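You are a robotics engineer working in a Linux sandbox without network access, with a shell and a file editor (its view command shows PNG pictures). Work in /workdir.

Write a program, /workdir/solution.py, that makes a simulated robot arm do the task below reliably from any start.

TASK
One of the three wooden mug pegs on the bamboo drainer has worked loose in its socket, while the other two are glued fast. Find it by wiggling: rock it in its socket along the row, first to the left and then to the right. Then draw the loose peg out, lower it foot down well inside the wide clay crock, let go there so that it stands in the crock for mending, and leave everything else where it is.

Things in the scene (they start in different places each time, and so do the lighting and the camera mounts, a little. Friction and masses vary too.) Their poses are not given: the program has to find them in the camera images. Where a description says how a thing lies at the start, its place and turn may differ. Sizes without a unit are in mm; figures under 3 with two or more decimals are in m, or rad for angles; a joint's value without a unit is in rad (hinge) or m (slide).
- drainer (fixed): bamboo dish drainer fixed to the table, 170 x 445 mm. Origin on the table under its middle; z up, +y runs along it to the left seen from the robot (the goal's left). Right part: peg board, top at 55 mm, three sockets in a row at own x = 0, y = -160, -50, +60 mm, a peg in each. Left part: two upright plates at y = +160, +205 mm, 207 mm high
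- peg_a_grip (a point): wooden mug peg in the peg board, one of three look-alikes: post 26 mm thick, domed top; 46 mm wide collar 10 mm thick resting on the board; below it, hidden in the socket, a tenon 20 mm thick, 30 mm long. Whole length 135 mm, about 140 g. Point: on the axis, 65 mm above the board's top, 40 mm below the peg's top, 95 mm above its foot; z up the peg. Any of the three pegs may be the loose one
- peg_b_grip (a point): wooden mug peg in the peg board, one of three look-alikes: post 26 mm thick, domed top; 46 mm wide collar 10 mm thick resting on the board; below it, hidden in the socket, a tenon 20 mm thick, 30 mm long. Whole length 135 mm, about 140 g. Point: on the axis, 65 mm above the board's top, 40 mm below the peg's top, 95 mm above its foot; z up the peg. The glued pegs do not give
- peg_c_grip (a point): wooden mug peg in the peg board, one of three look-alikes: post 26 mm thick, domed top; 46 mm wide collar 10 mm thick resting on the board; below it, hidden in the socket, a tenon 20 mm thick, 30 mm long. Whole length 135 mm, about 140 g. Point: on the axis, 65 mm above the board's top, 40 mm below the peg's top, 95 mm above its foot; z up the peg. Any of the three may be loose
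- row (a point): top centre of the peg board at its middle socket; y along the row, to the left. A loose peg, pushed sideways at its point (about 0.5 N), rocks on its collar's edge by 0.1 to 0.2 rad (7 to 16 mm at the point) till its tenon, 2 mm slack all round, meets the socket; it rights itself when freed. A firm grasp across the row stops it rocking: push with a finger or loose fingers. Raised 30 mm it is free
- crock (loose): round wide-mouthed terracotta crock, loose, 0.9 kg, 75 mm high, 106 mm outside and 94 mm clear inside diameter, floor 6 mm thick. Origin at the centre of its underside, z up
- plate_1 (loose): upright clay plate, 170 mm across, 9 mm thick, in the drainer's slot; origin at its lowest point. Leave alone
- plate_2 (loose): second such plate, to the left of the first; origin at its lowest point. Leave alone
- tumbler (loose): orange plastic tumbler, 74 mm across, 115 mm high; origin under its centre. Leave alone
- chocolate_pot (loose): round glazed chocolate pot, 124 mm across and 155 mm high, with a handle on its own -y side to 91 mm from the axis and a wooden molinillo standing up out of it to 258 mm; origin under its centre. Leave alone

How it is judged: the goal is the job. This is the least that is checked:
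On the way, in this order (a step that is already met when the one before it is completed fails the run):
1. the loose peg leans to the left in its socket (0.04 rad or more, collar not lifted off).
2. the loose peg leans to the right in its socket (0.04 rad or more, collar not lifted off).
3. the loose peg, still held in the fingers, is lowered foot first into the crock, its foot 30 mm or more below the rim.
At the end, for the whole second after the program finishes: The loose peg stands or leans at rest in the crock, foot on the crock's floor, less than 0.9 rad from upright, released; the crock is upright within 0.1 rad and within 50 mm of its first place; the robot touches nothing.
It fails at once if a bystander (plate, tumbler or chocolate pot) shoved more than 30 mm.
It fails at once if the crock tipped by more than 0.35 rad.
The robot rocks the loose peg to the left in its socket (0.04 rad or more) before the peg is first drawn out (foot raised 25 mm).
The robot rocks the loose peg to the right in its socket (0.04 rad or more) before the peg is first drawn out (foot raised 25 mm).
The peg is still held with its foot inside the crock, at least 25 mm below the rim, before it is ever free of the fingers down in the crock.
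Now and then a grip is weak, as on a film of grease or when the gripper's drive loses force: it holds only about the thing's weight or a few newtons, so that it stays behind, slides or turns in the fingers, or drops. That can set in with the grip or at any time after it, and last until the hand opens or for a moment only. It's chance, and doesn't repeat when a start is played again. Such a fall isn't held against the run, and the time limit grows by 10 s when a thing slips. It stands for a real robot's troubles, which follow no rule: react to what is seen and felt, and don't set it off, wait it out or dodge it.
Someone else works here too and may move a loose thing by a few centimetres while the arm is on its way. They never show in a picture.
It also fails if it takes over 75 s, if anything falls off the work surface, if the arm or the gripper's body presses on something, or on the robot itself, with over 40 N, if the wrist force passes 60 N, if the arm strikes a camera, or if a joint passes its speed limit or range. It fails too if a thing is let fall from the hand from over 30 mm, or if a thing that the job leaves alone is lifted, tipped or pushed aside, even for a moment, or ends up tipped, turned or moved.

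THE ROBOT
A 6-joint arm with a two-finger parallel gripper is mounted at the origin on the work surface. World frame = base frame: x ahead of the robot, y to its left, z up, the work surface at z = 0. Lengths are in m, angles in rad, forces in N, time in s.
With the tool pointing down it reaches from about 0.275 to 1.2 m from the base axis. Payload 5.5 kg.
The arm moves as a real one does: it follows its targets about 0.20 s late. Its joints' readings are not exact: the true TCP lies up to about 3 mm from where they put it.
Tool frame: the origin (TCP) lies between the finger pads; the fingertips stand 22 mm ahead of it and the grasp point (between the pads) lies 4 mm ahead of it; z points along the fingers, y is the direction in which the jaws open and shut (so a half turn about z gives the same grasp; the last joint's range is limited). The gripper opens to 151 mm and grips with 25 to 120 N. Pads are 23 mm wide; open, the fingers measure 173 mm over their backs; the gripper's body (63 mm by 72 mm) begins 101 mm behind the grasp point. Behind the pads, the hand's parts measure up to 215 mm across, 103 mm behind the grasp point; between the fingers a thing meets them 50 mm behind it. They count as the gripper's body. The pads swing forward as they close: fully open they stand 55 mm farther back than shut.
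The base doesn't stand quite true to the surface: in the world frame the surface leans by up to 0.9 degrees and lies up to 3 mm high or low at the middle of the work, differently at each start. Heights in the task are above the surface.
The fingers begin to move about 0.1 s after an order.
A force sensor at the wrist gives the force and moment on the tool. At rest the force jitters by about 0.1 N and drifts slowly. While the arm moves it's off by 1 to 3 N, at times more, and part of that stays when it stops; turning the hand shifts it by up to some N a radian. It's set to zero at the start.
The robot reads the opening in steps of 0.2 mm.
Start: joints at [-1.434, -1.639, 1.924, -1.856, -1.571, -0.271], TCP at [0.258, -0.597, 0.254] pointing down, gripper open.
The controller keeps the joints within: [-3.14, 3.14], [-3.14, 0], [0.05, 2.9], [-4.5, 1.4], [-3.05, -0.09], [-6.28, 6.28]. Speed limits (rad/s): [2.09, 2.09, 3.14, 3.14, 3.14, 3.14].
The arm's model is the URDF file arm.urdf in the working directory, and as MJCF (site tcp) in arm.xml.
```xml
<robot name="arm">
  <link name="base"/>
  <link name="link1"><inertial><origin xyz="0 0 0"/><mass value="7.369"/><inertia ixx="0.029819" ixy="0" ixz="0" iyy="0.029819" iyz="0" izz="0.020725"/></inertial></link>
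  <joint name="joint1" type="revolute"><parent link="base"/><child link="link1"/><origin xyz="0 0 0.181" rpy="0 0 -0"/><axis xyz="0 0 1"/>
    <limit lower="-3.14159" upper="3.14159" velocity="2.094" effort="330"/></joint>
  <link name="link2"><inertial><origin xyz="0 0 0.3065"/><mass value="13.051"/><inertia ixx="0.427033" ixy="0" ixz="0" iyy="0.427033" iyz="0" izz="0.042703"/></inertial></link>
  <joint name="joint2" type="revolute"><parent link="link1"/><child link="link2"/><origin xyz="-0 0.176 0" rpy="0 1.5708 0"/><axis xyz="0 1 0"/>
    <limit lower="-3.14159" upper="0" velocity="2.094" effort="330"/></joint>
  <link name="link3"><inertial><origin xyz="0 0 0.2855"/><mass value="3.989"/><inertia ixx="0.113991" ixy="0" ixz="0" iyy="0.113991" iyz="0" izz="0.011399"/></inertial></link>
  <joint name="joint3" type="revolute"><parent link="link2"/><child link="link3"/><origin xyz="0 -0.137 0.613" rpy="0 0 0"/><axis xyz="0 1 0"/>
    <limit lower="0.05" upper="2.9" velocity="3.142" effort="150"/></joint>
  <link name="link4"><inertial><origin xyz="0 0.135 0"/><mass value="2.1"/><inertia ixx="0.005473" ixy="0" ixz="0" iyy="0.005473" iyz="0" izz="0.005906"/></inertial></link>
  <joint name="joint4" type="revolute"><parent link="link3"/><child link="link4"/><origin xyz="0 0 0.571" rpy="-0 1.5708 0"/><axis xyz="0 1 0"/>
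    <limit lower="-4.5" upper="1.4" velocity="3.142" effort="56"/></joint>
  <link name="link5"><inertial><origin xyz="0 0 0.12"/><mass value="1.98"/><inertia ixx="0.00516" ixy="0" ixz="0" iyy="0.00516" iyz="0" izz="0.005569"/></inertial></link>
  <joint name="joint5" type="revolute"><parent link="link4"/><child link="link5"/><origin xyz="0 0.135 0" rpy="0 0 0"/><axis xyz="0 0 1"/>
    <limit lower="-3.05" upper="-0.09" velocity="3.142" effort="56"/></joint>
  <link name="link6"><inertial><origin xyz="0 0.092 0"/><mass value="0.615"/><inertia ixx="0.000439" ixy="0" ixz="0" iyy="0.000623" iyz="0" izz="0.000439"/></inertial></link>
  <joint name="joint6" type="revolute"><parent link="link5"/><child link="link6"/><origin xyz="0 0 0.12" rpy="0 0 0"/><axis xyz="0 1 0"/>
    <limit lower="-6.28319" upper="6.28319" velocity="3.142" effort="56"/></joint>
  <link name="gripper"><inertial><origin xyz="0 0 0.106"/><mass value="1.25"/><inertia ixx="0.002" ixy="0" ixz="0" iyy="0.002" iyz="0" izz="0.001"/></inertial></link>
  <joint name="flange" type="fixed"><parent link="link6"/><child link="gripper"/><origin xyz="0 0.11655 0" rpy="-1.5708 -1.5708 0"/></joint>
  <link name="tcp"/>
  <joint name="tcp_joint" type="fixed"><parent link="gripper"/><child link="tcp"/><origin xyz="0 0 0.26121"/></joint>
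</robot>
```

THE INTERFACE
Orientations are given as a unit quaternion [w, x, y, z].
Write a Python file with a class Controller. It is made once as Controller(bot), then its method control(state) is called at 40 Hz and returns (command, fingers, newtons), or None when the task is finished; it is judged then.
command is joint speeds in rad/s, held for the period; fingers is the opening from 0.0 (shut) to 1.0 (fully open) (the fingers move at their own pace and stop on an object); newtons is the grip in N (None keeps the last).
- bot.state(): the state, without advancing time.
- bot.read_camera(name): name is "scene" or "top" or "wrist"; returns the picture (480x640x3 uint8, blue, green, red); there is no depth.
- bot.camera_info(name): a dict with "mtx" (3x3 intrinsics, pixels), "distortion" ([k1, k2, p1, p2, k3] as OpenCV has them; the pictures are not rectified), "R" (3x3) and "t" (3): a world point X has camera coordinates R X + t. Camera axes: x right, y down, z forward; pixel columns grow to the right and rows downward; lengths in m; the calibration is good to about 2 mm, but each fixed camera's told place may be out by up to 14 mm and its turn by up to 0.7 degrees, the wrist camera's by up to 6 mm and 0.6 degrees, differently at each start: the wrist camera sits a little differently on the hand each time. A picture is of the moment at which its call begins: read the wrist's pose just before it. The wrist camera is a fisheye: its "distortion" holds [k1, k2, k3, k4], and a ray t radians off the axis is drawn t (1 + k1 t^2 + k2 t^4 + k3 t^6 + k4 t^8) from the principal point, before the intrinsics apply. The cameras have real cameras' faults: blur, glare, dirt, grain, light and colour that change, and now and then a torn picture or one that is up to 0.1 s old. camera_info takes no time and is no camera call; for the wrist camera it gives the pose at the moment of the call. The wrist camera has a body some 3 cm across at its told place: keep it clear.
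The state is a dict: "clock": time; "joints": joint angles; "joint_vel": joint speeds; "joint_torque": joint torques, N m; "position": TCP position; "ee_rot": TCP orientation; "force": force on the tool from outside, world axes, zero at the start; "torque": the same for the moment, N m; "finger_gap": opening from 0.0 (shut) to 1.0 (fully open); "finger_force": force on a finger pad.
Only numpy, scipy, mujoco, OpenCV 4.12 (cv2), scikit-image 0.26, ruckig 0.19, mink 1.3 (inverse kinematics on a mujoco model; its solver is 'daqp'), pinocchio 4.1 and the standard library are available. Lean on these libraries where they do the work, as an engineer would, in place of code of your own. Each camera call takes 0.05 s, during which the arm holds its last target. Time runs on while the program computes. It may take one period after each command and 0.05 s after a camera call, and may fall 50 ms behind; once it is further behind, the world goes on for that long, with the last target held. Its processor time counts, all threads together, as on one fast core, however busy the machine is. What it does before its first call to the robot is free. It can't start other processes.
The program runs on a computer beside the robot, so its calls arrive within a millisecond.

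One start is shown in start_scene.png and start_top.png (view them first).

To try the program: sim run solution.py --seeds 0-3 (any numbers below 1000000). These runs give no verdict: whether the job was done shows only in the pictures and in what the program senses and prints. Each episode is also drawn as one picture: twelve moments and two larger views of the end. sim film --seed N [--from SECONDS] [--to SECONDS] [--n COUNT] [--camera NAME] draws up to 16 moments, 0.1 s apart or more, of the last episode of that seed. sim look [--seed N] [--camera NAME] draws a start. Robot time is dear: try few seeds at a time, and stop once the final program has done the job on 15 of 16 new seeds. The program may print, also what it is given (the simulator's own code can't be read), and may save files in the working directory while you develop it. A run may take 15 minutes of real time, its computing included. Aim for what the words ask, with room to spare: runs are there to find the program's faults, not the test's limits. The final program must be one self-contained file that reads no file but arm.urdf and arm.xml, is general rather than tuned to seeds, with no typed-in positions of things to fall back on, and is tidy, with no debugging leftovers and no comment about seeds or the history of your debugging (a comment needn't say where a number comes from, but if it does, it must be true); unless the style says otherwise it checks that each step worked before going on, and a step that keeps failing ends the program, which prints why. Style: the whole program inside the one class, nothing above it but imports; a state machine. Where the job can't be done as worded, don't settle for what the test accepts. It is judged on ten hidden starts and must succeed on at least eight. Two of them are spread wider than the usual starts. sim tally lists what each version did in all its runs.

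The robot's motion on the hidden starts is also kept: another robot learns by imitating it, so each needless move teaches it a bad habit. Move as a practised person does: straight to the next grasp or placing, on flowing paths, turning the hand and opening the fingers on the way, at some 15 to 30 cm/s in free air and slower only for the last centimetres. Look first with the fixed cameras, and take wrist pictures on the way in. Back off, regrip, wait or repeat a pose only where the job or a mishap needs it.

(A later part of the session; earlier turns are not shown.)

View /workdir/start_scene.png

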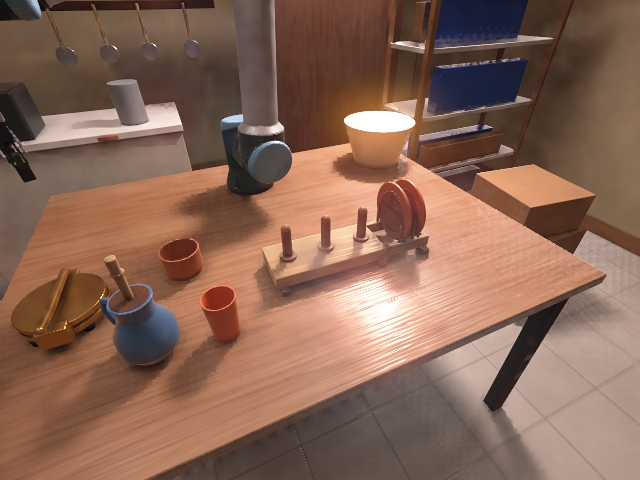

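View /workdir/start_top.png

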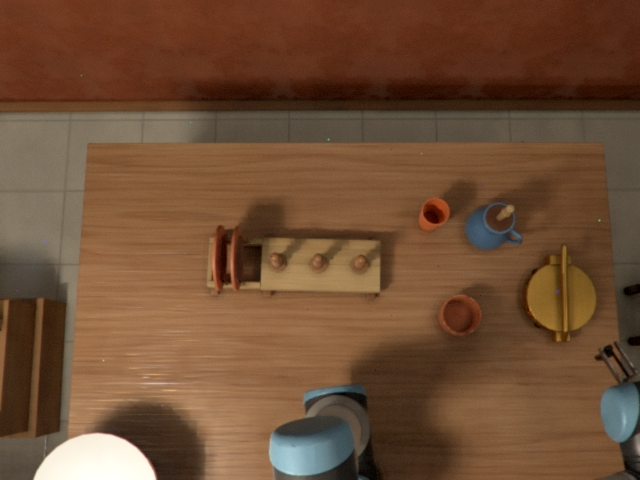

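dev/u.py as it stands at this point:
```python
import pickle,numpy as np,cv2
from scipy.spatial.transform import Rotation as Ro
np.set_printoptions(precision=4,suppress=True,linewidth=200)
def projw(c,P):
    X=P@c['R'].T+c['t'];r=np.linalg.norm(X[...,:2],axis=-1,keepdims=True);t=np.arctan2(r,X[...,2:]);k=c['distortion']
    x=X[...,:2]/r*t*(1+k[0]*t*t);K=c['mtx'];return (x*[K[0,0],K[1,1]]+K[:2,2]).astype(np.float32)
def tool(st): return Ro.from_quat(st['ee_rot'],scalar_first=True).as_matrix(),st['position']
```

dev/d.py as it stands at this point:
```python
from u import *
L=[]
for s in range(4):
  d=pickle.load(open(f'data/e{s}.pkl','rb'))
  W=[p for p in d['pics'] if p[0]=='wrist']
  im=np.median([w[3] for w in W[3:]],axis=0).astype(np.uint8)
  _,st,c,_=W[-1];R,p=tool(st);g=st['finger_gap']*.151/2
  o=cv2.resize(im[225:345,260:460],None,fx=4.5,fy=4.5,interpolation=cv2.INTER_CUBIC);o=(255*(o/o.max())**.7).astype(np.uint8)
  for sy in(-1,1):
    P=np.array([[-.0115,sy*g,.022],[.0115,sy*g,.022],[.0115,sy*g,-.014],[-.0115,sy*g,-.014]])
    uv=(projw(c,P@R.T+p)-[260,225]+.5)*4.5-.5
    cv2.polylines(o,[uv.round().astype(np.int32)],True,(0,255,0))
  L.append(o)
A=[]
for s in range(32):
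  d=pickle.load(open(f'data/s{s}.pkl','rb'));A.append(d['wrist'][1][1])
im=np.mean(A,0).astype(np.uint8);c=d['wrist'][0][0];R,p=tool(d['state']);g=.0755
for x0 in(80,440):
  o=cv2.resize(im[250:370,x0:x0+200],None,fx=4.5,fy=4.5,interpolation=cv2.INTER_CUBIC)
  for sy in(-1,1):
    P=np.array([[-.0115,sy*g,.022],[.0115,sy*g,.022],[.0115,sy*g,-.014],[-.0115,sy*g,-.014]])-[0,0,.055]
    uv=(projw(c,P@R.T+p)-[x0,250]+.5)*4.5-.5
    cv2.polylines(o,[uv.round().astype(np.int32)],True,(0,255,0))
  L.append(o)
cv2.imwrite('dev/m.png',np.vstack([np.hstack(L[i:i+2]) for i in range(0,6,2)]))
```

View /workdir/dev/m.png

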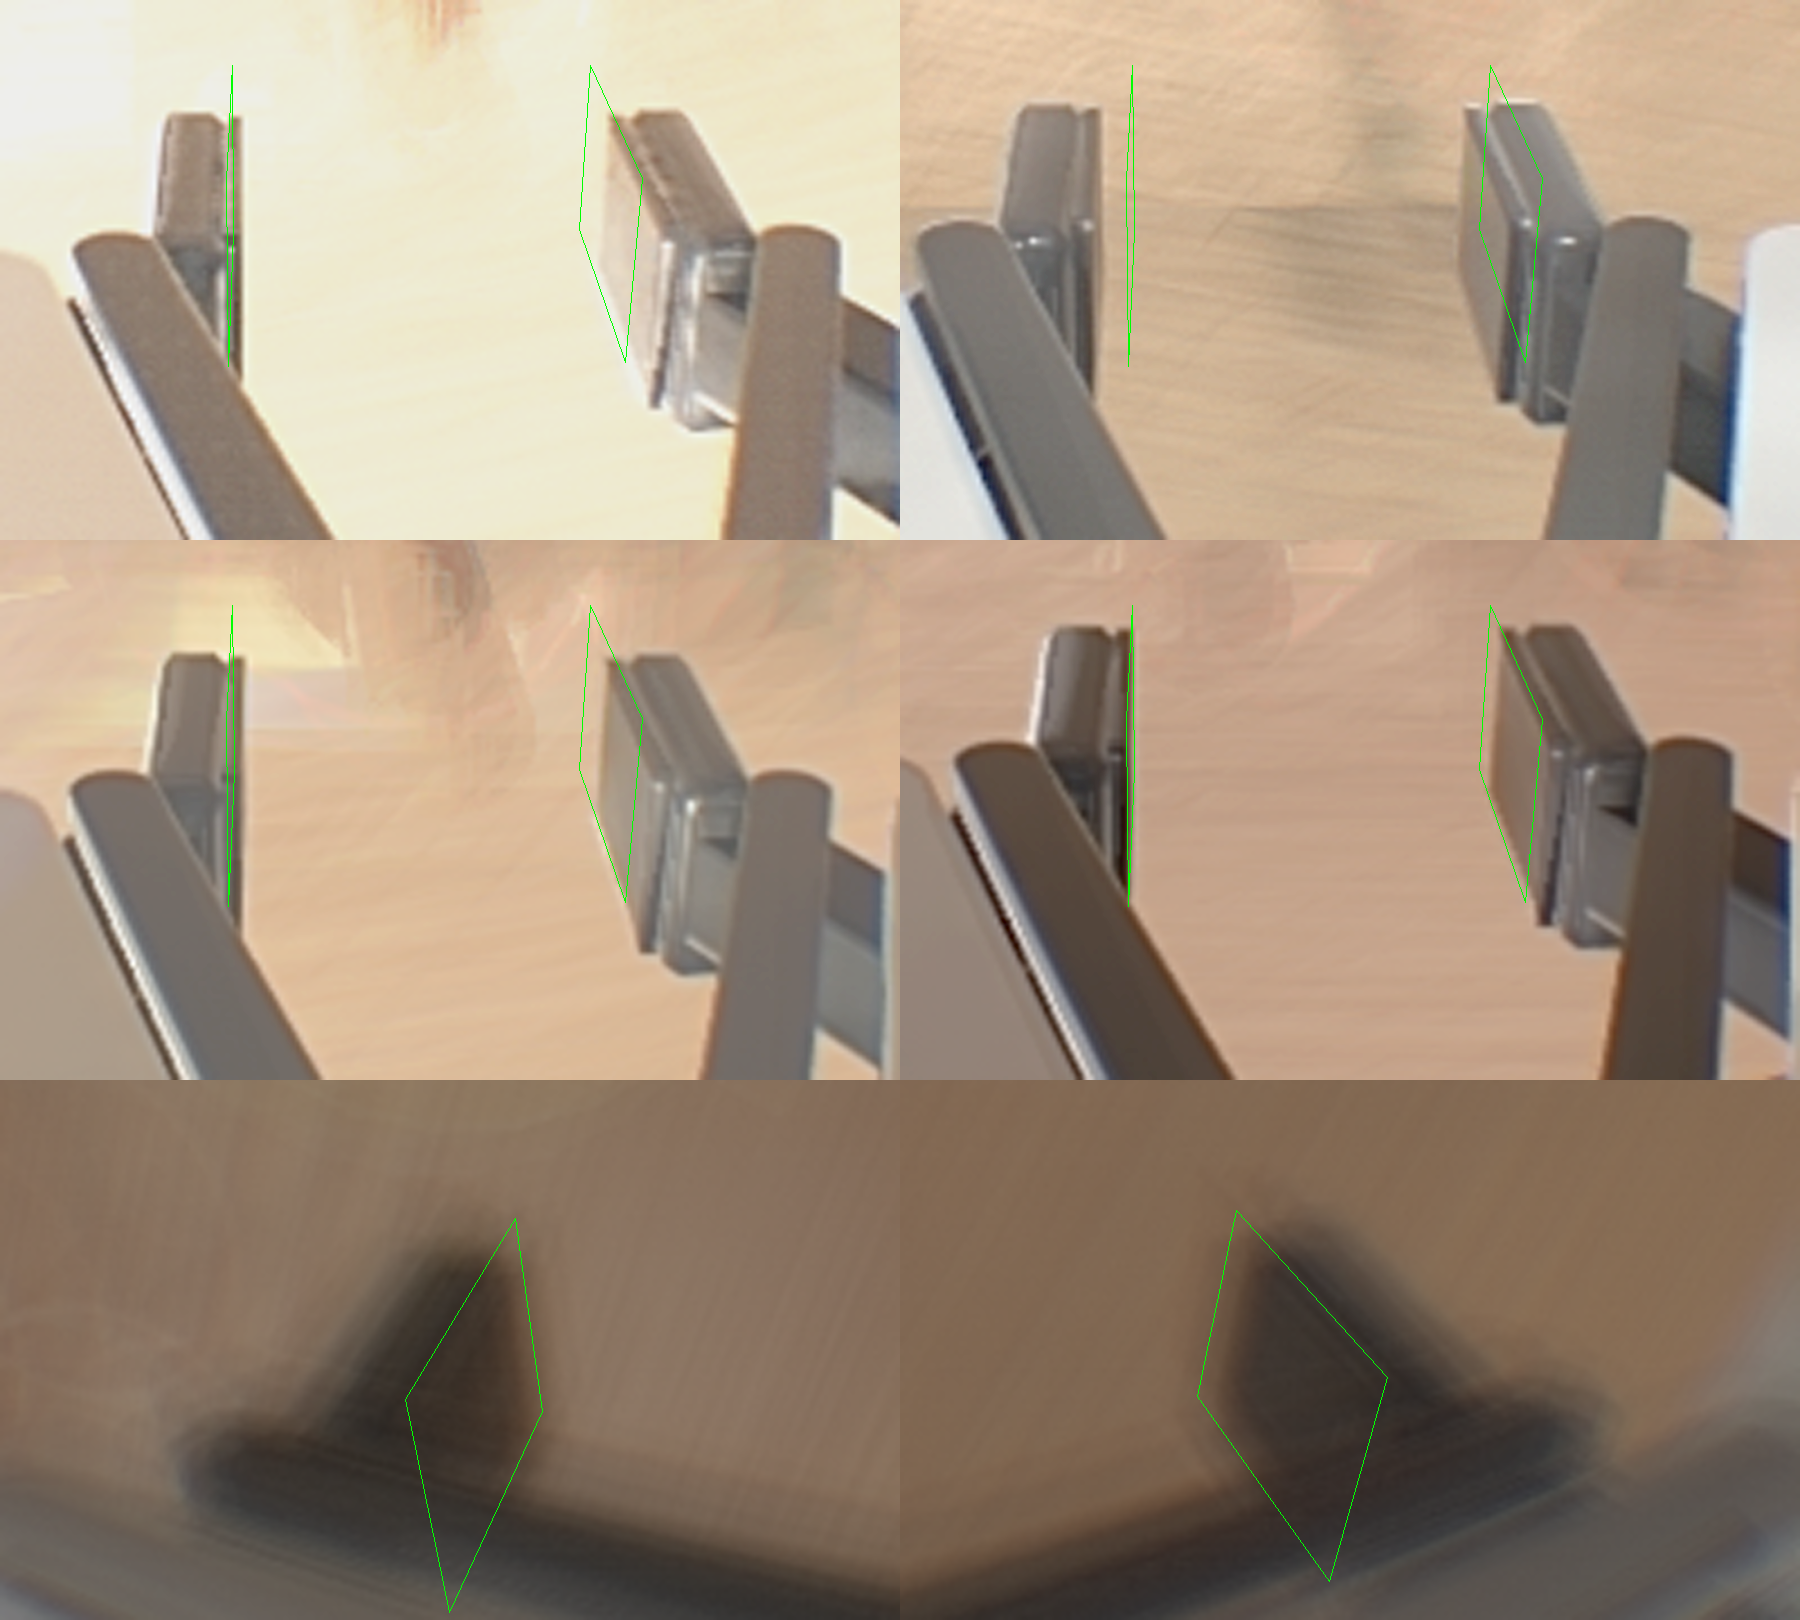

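```bash
cd /workdir; cat > dev/d.py <<'E'
from u import *
# per-start shift of the open fingers against the mean picture
A=[]
for s in range(32):
  d=pickle.load(open(f'data/s{s}.pkl','rb'));g=np.log(d['wrist'][1][1][...,2].astype(np.float32)+8);g=cv2.GaussianBlur(g,(0,0),1.)
  G=np.dstack([cv2.Sobel(g,-1,1,0),cv2.Sobel(g,-1,0,1)]);A.append(G/(np.linalg.norm(G,axis=2,keepdims=True)+.4))
I=[pickle.load(open(f'data/s{s}.pkl','rb'))['wrist'][1][1] for s in range(32)]
out=[];L=[]
for x0 in (150,500):
  T=A[3][285:335,x0:x0+70]
  for it in range(2):
    sh=[]
    for a in A:
      S=cv2.matchTemplate(a[265:355,x0-20:x0+90],T,cv2.TM_CCORR);i,j=np.unravel_index(S.argmax(),S.shape);sh.append((j-20,i-20))
    sh=np.array(sh);T=np.mean([a[285+v:335+v,x0+u:x0+70+u] for a,(u,v) in zip(A,sh)],0)
  out.append(sh-sh.mean(0))
  im=np.mean([cv2.warpAffine(i,np.float32([[1,0,-u],[0,1,-v]]),(640,480)) for i,(u,v) in zip(I,out[-1])],0).astype(np.uint8)
  c=d['wrist'][0][0];R,p=tool(d['state']);g=.0755;x0-=30
  o=cv2.resize(im[270:370,x0:x0+120],None,fx=7,fy=7,interpolation=cv2.INTER_CUBIC)
  for sy in(-1,1):
    P=np.array([[-.0115,sy*g,.022],[.0115,sy*g,.022],[.0115,sy*g,-.014],[-.0115,sy*g,-.014]])-[0,0,.055]
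    uv=(projw(c,P@R.T+p)-[x0,270]+.5)*7-.5
    cv2.polylines(o,[uv.round().astype(np.int32)],True,(0,255,0))
  L.append(o)
print(np.hstack(out).round(1),np.hstack(out).std(0));cv2.imwrite('dev/m.png',np.hstack(L))
E
python dev/d.py
```

View /workdir/dev/m.png

```text
[[  4.1   7.9   3.4   5.1]
 [ -7.9   3.9  -7.6   3.1]
 [  5.1   5.9   0.4   7.1]
 [ -0.9  -0.1   2.4  -0.9]
 [  5.1 -10.1  -4.6 -10.9]
 [  6.1 -16.1   0.4 -13.9]
 [  1.1   3.9   7.4   2.1]
 [ -2.9  -0.1  -1.6  -0.9]
 [ -3.9   0.9  -2.6   4.1]
 [  5.1  -1.1   6.4  -1.9]
 [ -3.9   1.9 -11.6   1.1]
 [  8.1   4.9   0.4   6.1]
 [ -3.9  -3.1   2.4  -2.9]
 [  6.1   0.9   9.4   1.1]
 [  3.1   4.9   2.4   4.1]
 [-13.9  -0.1  -6.6   0.1]
 [ -2.9   7.9   0.4   8.1]
 [ -4.9  -7.1   3.4  -4.9]
 [  0.1   9.9   4.4  10.1]
 [ -5.9  -0.1  -6.6   2.1]
 [ -0.9  -0.1   2.4  -0.9]
 [  0.1  -5.1   3.4  -4.9]
 [  5.1   0.9  -1.6  -0.9]
 [ -0.9   5.9   6.4   7.1]
 [ -8.9 -15.1 -10.6 -15.9]
 [ -7.9   4.9  -7.6   3.1]
 [ -1.9   8.9  -2.6  10.1]
 [ 11.1  -6.1   4.4  -5.9]
 [ -2.9 -12.1  -6.6  -9.9]
 [  0.1   9.9   3.4   6.1]
 [  3.1   2.9  -4.6   1.1]
 [ 10.1 -10.1  10.4  -6.9]] [5.6995 6.9568 5.5786 6.4825]
```

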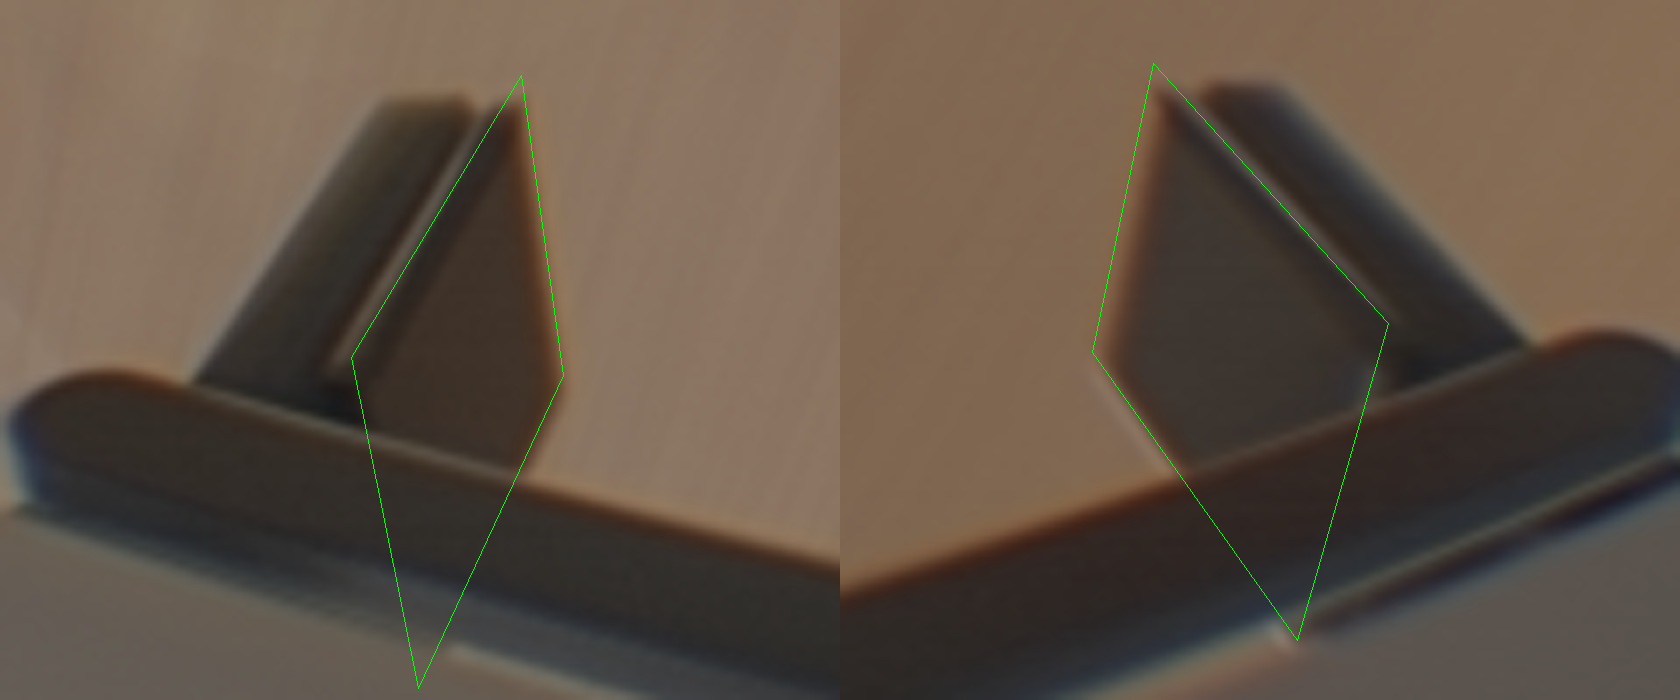

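```bash
cd /workdir; cat > solution.py <<'E'
import itertools

import cv2
import mink
import mujoco
import numpy as np
import ruckig
from scipy import fft
from scipy.spatial.transform import Rotation


class Controller:
    DT = 0.025

    # Hand
    STROKE = 0.151
    LINK = 0.080
    TIP = 0.022
    PAD_HALF = 0.0115
    FINGER = 0.011

    # Things
    BOARD_TOP = 0.055
    BOARD = ((-0.073, -0.165), (0.073, 0.155))
    PITCH = 0.110
    PEG_LENGTH = 0.135
    TENON = 0.030
    POST = 0.026
    CROCK_RIM = 0.075
    CROCK_RADIUS = 0.053
    CROCK_FLOOR = 0.006

    # Weights on log blue, green, red that make a thing darker than its surroundings
    WOOD = (0.0, 1.5, -1.0)
    CLAY = (0.0, 1.0, -1.0)
    BLACK = (0.0, 0.0, 1.0)

    CELL = 0.004
    MAP_ORIGIN = np.array([0.2, -0.7])
    MAP_SHAPE = (192, 360)

    LOOSE_GAP = 0.042
    HOVER = 0.205
    WIGGLE_HEIGHT = 0.135

    def __init__(self, bot):
        self.bot = bot
        self.arm = mink.Configuration(mujoco.MjModel.from_xml_path("arm.xml"))
        self.task = mink.FrameTask("tcp", "site", position_cost=1.0, orientation_cost=0.5)
        self.otg = ruckig.Ruckig(5, self.DT)
        self.plan = ruckig.InputParameter(5)
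        self.step = ruckig.OutputParameter(5)
        self.plan.synchronization = ruckig.Synchronization.Phase
        self.plan.max_acceleration = [0.9, 0.9, 0.9, 3.0, 3.0]
        self.plan.max_jerk = [12.0, 12.0, 12.0, 40.0, 40.0]
        self.log_table = np.log(np.arange(256, dtype=np.float32) + 8)
        self.mount = np.zeros(3)
        self.gap = self.STROKE
        self.grip = 25.0
        self.make_templates()
        self.state = "survey"
        self.activity = None

    def control(self, state):
        first = self.activity is None
        self.sense(state)
        if first:
            self.arm.update(state["joints"])
            pose = [*self.tcp, np.arctan2(self.rot[1, 0], self.rot[0, 0]), 0.0]
            self.plan.current_position = pose
            self.aim(pose, 0.1)
            self.activity = self.survey()
        while True:
            try:
                next(self.activity)
                return self.servo(), self.gap / self.STROKE, self.grip
            except StopIteration as end:
                self.state = end.value
            if self.state is None:
                return None
            self.activity = getattr(self, self.state)()

    # ------------------------------------------------------------------ motion

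    def sense(self, state):
        self.clock = state["clock"]
        self.tcp = np.array(state["position"])
        self.rot = Rotation.from_quat(state["ee_rot"], scalar_first=True).as_matrix()
        self.force = np.array(state["force"])
        self.opening = state["finger_gap"] * self.STROKE
        self.pad_force = state["finger_force"]

    @staticmethod
    def hand_rotation(yaw, tilt):
        return Rotation.from_euler("ZYX", [yaw, tilt, np.pi]).as_matrix()

    @property
    def setpoint(self):
        return np.array(self.plan.current_position)

    def aim(self, pose, speed):
        way = np.abs(np.asarray(pose)[:3] - self.setpoint[:3]) + 1e-9
        share = np.maximum(way / np.linalg.norm(way), 0.4)
        self.plan.target_position = list(pose)
        self.plan.max_velocity = [*(speed * share), 1.2, 1.0]

    def servo(self):
        self.otg.update(self.plan, self.step)
        self.step.pass_to_input(self.plan)
        pose = self.setpoint
        turn = mink.SO3.from_matrix(self.hand_rotation(*pose[3:]))
        self.task.set_target(mink.SE3.from_rotation_and_translation(turn, pose[:3]))
        speeds = mink.solve_ik(self.arm, [self.task], self.DT, "daqp", damping=1e-6)
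        speeds /= max(1.0, np.abs(speeds).max() / 1.8)
        self.arm.integrate_inplace(speeds, self.DT)
        return speeds

    def move(self, pose, speed, within=0.001):
        self.aim(pose, speed)
        while np.linalg.norm(self.setpoint[:3] - pose[:3]) > within:
            yield

    def settle(self, within=0.001):
        end = self.clock + 1.0
        while np.linalg.norm(self.tcp - self.plan.target_position[:3]) > within and self.clock < end:
            yield

    def halt(self):
        """Take the setpoint back to where the lagging hand is."""
        pose = [*self.tcp, *self.setpoint[3:]]
        self.plan.current_position = pose
        self.plan.target_position = pose
        self.plan.current_velocity = [0.0] * 5
        self.plan.current_acceleration = [0.0] * 5

    def pause(self, seconds):
        end = self.clock + seconds
        while self.clock < end:
            yield

    # ------------------------------------------------------------------ shapes

    @staticmethod
    def ring(radius, z, count=20):
        angle = np.arange(count) * 2 * np.pi / count
        return np.c_[radius * np.cos(angle), radius * np.sin(angle), np.full(count, z)]

    @staticmethod
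    def box(*ranges):
        return np.array(list(itertools.product(*ranges)))

    @staticmethod
    def spin(yaw):
        c, s = np.cos(yaw), np.sin(yaw)
        return np.array([[c, -s, 0], [s, c, 0], [0, 0, 1]])

    def tip_reach(self, gap):
        return self.TIP - self.LINK + np.sqrt(self.LINK ** 2 - gap ** 2 / 4)

    def make_templates(self):
        ring = self.ring
        dome = [ring(0.013 * np.cos(a), 0.122 + 0.013 * np.sin(a), 12) for a in np.linspace(0, 1.4, 5)]
        self.peg_parts = [np.vstack([ring(0.013, 0.040, 12), *dome]),
                          np.vstack([ring(0.023, 0.030), ring(0.023, 0.040)]),
                          np.vstack([ring(0.010, 0.0, 12), ring(0.010, 0.030, 12)])]
        (x0, y0), (x1, y1) = self.BOARD
        points, normals = [], []
        for x, nx in ((x0, 1), (x1, -1)):
            points += [(x, y, 0) for y in np.linspace(y0, y1, 40)]
            normals += [(nx, 0, 0)] * 40
        for y, ny in ((y0, 1), (y1, -1)):
            points += [(x, y, 0) for x in np.linspace(x0, x1, 20)]
            normals += [(0, ny, 0)] * 20
        for k in (-1, 0, 1):
            points += list(ring(0.022, 0, 24) + [0, k * self.PITCH, 0])
            normals += list(ring(1, 0, 24))
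        self.board_templates = {yaw: self.template(points @ self.spin(yaw).T, normals @ self.spin(yaw).T)
                                for yaw in np.arange(-0.8, 0.81, 0.04)}
        self.crock_template = self.template(ring(self.CROCK_RADIUS, 0, 64), ring(1, 0, 64))

    def template(self, points, normals):
        edges = np.zeros(self.MAP_SHAPE, np.complex64)
        cells = np.round(points[:, :2] / self.CELL).astype(int)
        np.add.at(edges, tuple(cells.T), (normals[:, 0] + 1j * normals[:, 1]) / len(points))
        return fft.fft2(edges).conj()

    # ------------------------------------------------------------------ vision

    def snap(self, name):
        self.sense(self.bot.state())
        view = dict(self.bot.camera_info(name), tcp=self.tcp, rot=self.rot, gap=self.opening)
        view["log"] = cv2.LUT(self.bot.read_camera(name), self.log_table)
        if name == "wrist":
            view["t"] = view["t"] - view["R"] @ self.rot @ self.mount
        return view

    @staticmethod
    def project(view, points):
        local = points @ view["R"].T + view["t"]
        k = view["distortion"]
        if len(k) == 4:
            off = np.linalg.norm(local[..., :2], axis=-1, keepdims=True) + 1e-9
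            angle = np.arctan2(off, local[..., 2:])
            flat = local[..., :2] / off * angle * np.polyval([*k[::-1], 1], angle ** 2)
        else:
            flat = local[..., :2] / local[..., 2:]
            flat = flat * np.polyval([k[4], k[1], k[0], 1], (flat ** 2).sum(-1, keepdims=True))
        return (flat * np.diag(view["mtx"])[:2] + view["mtx"][:2, 2]).astype(np.float32)

    @staticmethod
    def shade(view, colour):
        return cv2.GaussianBlur(cv2.transform(view["log"], np.float32([colour])), (0, 0), 1.0)

    @staticmethod
    def edges(shade, floor=3.0):
        gx, gy = cv2.Sobel(shade, -1, 1, 0), cv2.Sobel(shade, -1, 0, 1)
        size = cv2.magnitude(gx, gy)
        size += floor * np.median(size[::5, ::5]) + 0.02
        return cv2.merge([gx / size, gy / size])

    def search_map(self, view, colour, height, templates):
        cells = np.indices(self.MAP_SHAPE).transpose(1, 2, 0) * self.CELL + self.MAP_ORIGIN
        pixels = self.project(view, np.dstack([cells, np.full(self.MAP_SHAPE, height)]))
        plan = cv2.remap(self.shade(view, colour), pixels, None, cv2.INTER_LINEAR, borderMode=cv2.BORDER_REPLICATE)
        field = self.edges(plan, 2.0)
        spectrum = fft.fft2(field[..., 1] + 1j * field[..., 0])
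        best = (-1.0, None, None)
        for key, template in templates.items():
            score = fft.ifft2(spectrum * template).real
            cell = np.unravel_index(score.argmax(), score.shape)
            if score[cell] > best[0]:
                best = (score[cell], cells[cell], key)
        return best

    def outline(self, view, parts, spacing):
        """Sample the silhouette of convex parts: vertex pairs, blend between them, outward pixel normals."""
        vertices = np.vstack(parts)
        pixels = self.project(view, vertices)
        starts = np.cumsum([0] + [len(part) for part in parts])
        hulls = [a + cv2.convexHull(pixels[a:b], returnPoints=False).ravel() for a, b in zip(starts, starts[1:])]
        samples = []
        for own, hull in enumerate(hulls):
            loop = np.append(hull, hull[0])
            run = np.append(0, np.cumsum(np.linalg.norm(np.diff(pixels[loop], axis=0), axis=1)))
            at = np.interp(np.arange(spacing / 2, run[-1], spacing), run, np.arange(len(loop)))
            side = at.astype(int)
            samples.append(np.c_[loop[side], loop[side + 1], at - side, np.full(len(at), own)])
        first, second, blend, owner = np.vstack(samples).T
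        first, second, blend = first.astype(int), second.astype(int), blend[:, None]
        return first, second, blend, owner, [pixels[hull] for hull in hulls]

    def fit(self, view, field, model, guess, span, steps, signs=None, spacing=4.0):
        """Shift a model's parameters until its silhouette lies on the edges. Returns them and the match, 0 to 1."""
        params, steps = np.array(guess, float), np.array(steps, float)
        reach = np.round(np.array(span) / steps).astype(int)
        wide = self.box(*[np.arange(-n, n + 1) for n in reach])
        near = self.box(*[(0, -1, 1)] * len(params))
        blurred = cv2.GaussianBlur(field, (0, 0), 2.0)
        for image, grids in ((blurred, [wide, near]), (field, [near, near / 2, near / 2, near / 4, near / 8])):
            parts = model(params)
            first, second, blend, owner, hulls = self.outline(view, parts, spacing)

            def trace(parts, blend=blend):
                vertices = np.vstack(parts)
                return self.project(view, vertices[first] * (1 - blend) + vertices[second] * blend)

            pixels = trace(parts)
            along = trace(parts, blend + 0.05) - pixels
            normals = along[:, ::-1] * [1, -1] / (np.linalg.norm(along, axis=1, keepdims=True) + 1e-9)
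            sign = np.ones(len(parts)) if signs is None else np.array(signs)
            normals *= sign[owner.astype(int), None]
            keep = sign[owner.astype(int)] != 0
            for index, hull in enumerate(hulls):
                if sign[index] >= 0:
                    side = np.roll(hull, -1, axis=0) - hull
                    inside = (pixels @ (side[:, ::-1] * [1, -1]).T < (hull * side[:, ::-1] * [1, -1]).sum(1)).all(1)
                    keep &= ~inside | (owner == index)
            shifts = np.float32([(trace(model(params + d)) - trace(model(params - d)))[keep].ravel() / 2
                                 for d in np.diag(steps)])
            pixels, normals = pixels[keep].ravel(), np.float32(normals[keep].ravel())
            moved = np.zeros(len(params))
            for grid in grids:
                tried = np.float32(moved + grid)
                where = (pixels + tried @ shifts).reshape(len(tried), -1, 2)
                score = cv2.remap(image, where, None, cv2.INTER_LINEAR).reshape(len(tried), -1) @ normals
                moved = tried[score.argmax()]
            params = params + moved * steps
        self.dbg = (pixels + moved @ shifts).reshape(-1, 2)
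        return params, score.max() / (len(normals) / 2)

    def hand_parts(self, gap):
        tip, inner = self.tip_reach(gap) - 0.001, gap / 2
        half = self.PAD_HALF - 0.0005
        fingers = [self.box((-half, half), (s * inner, s * (inner + self.FINGER - 0.0005)), (tip - 0.036, tip)) for s in (1, -1)]
        links = [np.vstack([self.box((-0.018, 0.018), (s * (inner + 0.005), s * (inner + 0.033)), (tip - 0.050,)),
                            self.box((-0.018, 0.018), (s * 0.005, s * 0.036), (-0.115,))]) for s in (1, -1)]
        return fingers, links

    def calibrate(self, view):
        fingers, links = self.hand_parts(view["gap"])

        def model(shift):
            return [(part - shift) @ view["rot"].T + view["tcp"] for part in fingers + links]

        field = self.edges(self.shade(view, self.BLACK))
        return self.fit(view, field, model, np.zeros(3), (0.010, 0.010, 0.008), (0.001, 0.001, 0.002), (1, 1, 0, 0), 2.0)

    def wrist_edges(self, view, colour):
        field = self.edges(self.shade(view, colour))
        fingers, links = self.hand_parts(view["gap"])
        for part in fingers + links:
            hull = cv2.convexHull(self.project(view, part @ view["rot"].T + view["tcp"])).astype(np.int32)
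            cv2.fillConvexPoly(field, hull, (0, 0))
            cv2.polylines(field, [hull], True, (0, 0), 7)
        return field

    def row_model(self, pose):
        turn = self.spin(pose[3]).T
        foot = [pose[:3] + k * self.PITCH * turn[1] - [0, 0, self.TENON] for k in (-1, 0, 1)]
        board = self.box(*zip(*self.BOARD), (0,)) @ turn + pose[:3]
        return [part + f for f in foot for part in self.peg_parts[:2]] + [board]

    def fit_row(self, view, guess, span):
        return self.fit(view, self.wrist_edges(view, self.WOOD), self.row_model, guess,
                        (span, span, 0, 0), (0.003, 0.003, 0.004, 0.02), [1] * 6 + [-0.4])

    def fit_crock(self, view, guess, span):
        rim = self.ring(self.CROCK_RADIUS, 0, 36)
        return self.fit(view, self.wrist_edges(view, self.CLAY), lambda centre: [rim + centre], guess,
                        (span, span, 0), (0.003, 0.003, 0.003))
E
cat > dev/off.py <<'E'
import sys,time;sys.path.insert(0,'/workdir')
from u import *
import solution
class Bot:
    def state(s):return s.p[1]
    def camera_info(s,n):return s.p[2]
    def read_camera(s,n):return s.p[3]
bot=Bot();C=solution.Controller(bot)
def view(p):bot.p=p;return C.snap(p[0])
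def draw(im,pts,col=(0,255,0)):
    im=im.copy()
    for u,v in pts.round().astype(int):
        if 0<=u<640 and 0<=v<480: im[v,u]=col
    return im
def mont(L,n,f='dev/m.png'):
    L=list(L)
    while len(L)%n:L.append(L[0]*0)
    cv2.imwrite(f,np.vstack([np.hstack(L[i:i+n]) for i in range(0,len(L),n)]))
E
cat > dev/d.py <<'E'
from off import *
L=[]
for s in range(32):
    d=pickle.load(open(f'data/s{s}.pkl','rb'));t=time.process_time()
    v=view(('top',d['state'],*d['top'][0]))
    b=C.search_map(v,(0,1.25,-1),.06,C.board_templates);k=C.search_map(v,C.CLAY,.07,{0:C.crock_template});t1=time.process_time()
    r=[C.calibrate(view(('wrist',d['state'],*d['wrist'][i]))) for i in(0,1)]
    print(s,np.r_[b[0],b[1],b[2]].round(2),np.r_[k[0],k[1]].round(2),(r[0][0]*1e3).round(1),(r[1][0]*1e3).round(1),round(r[0][1],2),round(t1-t,3),round(time.process_time()-t1,3))
    o=draw(d['wrist'][1][1],C.dbg);L.append(cv2.resize(np.hstack([o[265:375,120:240],o[265:375,480:600]]),None,fx=2,fy=2))
mont(L,4)
E
python dev/d.py
```

View /workdir/dev/m.png

```text
0 [ 0.68  0.52  0.09 -0.2 ] [ 0.8   0.46 -0.33] [ 3.5 -2.4  3.5] [ 3.6 -2.4  3.8] 0.76 0.128 0.433
1 [0.75 0.63 0.17 0.2 ] [ 0.83  0.56 -0.25] [2.8 3.3 2.5] [2.9 3.3 2.5] 0.69 0.397 0.472
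2 [ 0.6   0.63  0.1  -0.16] [ 0.71  0.47 -0.22] [ 5.  -1.6  1.5] [ 5.  -1.6  1.5] 0.72 0.394 0.211
3 [0.78 0.6  0.09 0.04] [ 0.81  0.51 -0.26] [-0.1 -0.6  3.8] [-0.1 -0.6  3.8] 0.76 0.22 0.193
4 [ 0.63  0.5   0.14 -0.2 ] [ 0.86  0.41 -0.23] [-0.4 -1.  -3.3] [-0.4 -0.9 -3.3] 0.71 0.257 0.201
5 [ 0.77  0.61  0.1  -0.12] [ 0.83  0.41 -0.32] [-3.1 -2.1 -1.5] [-3.  -2.1 -1.5] 0.65 0.276 0.204
6 [ 0.67  0.5   0.16 -0.04] [ 0.74  0.58 -0.22] [ 0.2 -2.4  6.5] [ 0.2 -2.4  6.5] 0.7 0.24 0.192
7 [ 0.74  0.5   0.21 -0.12] [ 0.82  0.54 -0.26] [0.5 0.8 2.8] [0.5 0.8 2.8] 0.75 0.255 0.223
8 [0.7  0.6  0.24 0.12] [ 0.79  0.41 -0.29] [1.9 1.5 3.3] [1.9 1.5 3.3] 0.73 0.27 0.209
9 [ 0.62  0.67 -0.02  0.12] [ 0.68  0.59 -0.29] [ 0.  -3.3  2.5] [ 0.  -3.3  2.5] 0.76 0.347 0.167
10 [ 0.74  0.66  0.14 -0.16] [ 0.84  0.36 -0.24] [ 4.1  3.3 -1.5] [ 4.1  3.3 -1.5] 0.74 0.272 0.189
11 [ 0.62  0.48  0.19 -0.2 ] [ 0.69  0.46 -0.39] [ 5.2 -2.8 -0.3] [ 5.4 -2.8 -0.2] 0.75 0.303 0.232
12 [ 0.69  0.48  0.06 -0.16] [ 0.8   0.54 -0.21] [-1.6  0.1  5. ] [-1.6  0.1  4.8] 0.72 0.271 0.193
13 [ 0.63  0.63  0.12 -0.12] [ 0.64  0.46 -0.32] [ 0.6 -4.1  4. ] [ 0.6 -4.1  4. ] 0.71 0.26 0.22
14 [0.76 0.64 0.02 0.16] [ 0.82  0.39 -0.15] [ 2.8 -1.8  2. ] [ 2.9 -1.8  2.3] 0.74 0.378 0.235
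15 [ 0.72  0.54  0.1  -0.2 ] [ 0.83  0.56 -0.16] [-0.4  5.1  5. ] [-0.4  5.1  5. ] 0.74 0.384 0.22
16 [ 0.74  0.57  0.04 -0.08] [ 0.63  0.54 -0.26] [3.5 0.2 4.8] [3.5 0.2 5. ] 0.7 0.374 0.291
17 [ 0.72  0.59  0.08 -0.04] [ 0.78  0.52 -0.36] [-3.1  0.5  4.8] [-3.1  0.5  4.8] 0.74 0.401 0.292
18 [ 0.63  0.44  0.   -0.2 ] [ 0.85  0.38 -0.31] [ 3.8 -1.1  5.8] [ 3.8 -1.1  5.8] 0.61 0.416 0.301
19 [ 0.63  0.45  0.22 -0.2 ] [ 0.83  0.46 -0.28] [2.1 2.8 1.5] [2.1 2.6 1.2] 0.69 0.396 0.14
20 [0.67 0.54 0.   0.  ] [ 0.86  0.39 -0.3 ] [ 0.4 -0.5  4. ] [ 0.4 -0.5  4. ] 0.65 0.412 0.265
21 [ 0.64  0.52 -0.   -0.16] [ 0.85  0.52 -0.36] [-1.9 -1.2  3. ] [-1.8 -1.2  3. ] 0.74 0.39 0.249
22 [ 0.67  0.58 -0.05  0.08] [ 0.77  0.58 -0.32] [ 2.6 -1.5 -0.2] [ 2.6 -1.5 -0.2] 0.68 0.417 0.25
23 [ 0.71  0.54  0.14 -0.16] [ 0.84  0.54 -0.27] [ 1.6 -1.1  6.5] [ 1.6 -1.1  6.5] 0.77 0.396 0.232
24 [0.75 0.6  0.03 0.  ] [ 0.86  0.4  -0.18] [-4.   3.8 -0.5] [-4.   3.9 -0.8] 0.78 0.274 0.27
25 [ 0.69  0.61 -0.06 -0.04] [ 0.74  0.53 -0.34] [2.9 3.3 1.8] [2.9 3.3 1.8] 0.74 0.359 0.206
26 [0.73 0.53 0.02 0.08] [ 0.82  0.38 -0.16] [5.1 1.1 2.8] [5.1 1.1 2.8] 0.75 0.339 0.126
27 [ 0.71  0.45  0.18 -0.08] [ 0.75  0.55 -0.34] [ 0.1 -4.5 -1. ] [ 0.1 -4.5 -0.8] 0.76 0.223 0.174
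28 [ 0.73  0.6   0.05 -0.2 ] [ 0.87  0.48 -0.25] [-2.4  1.9 -1.8] [-2.3  1.9 -1.5] 0.74 0.257 0.24
29 [ 0.69  0.54  0.03 -0.08] [ 0.81  0.61 -0.27] [ 3.3 -1.4  4.8] [ 3.  -1.5  4.8] 0.66 0.393 0.199
30 [0.77 0.59 0.18 0.04] [ 0.74  0.51 -0.33] [ 3.9 -0.5 -1.5] [ 3.8 -0.5 -1.2] 0.7 0.319 0.234
31 [0.65 0.57 0.04 0.  ] [ 0.72  0.62 -0.35] [-2.6 -5.1  2.3] [-2.6 -5.1  2.3] 0.71 0.335 0.176
```

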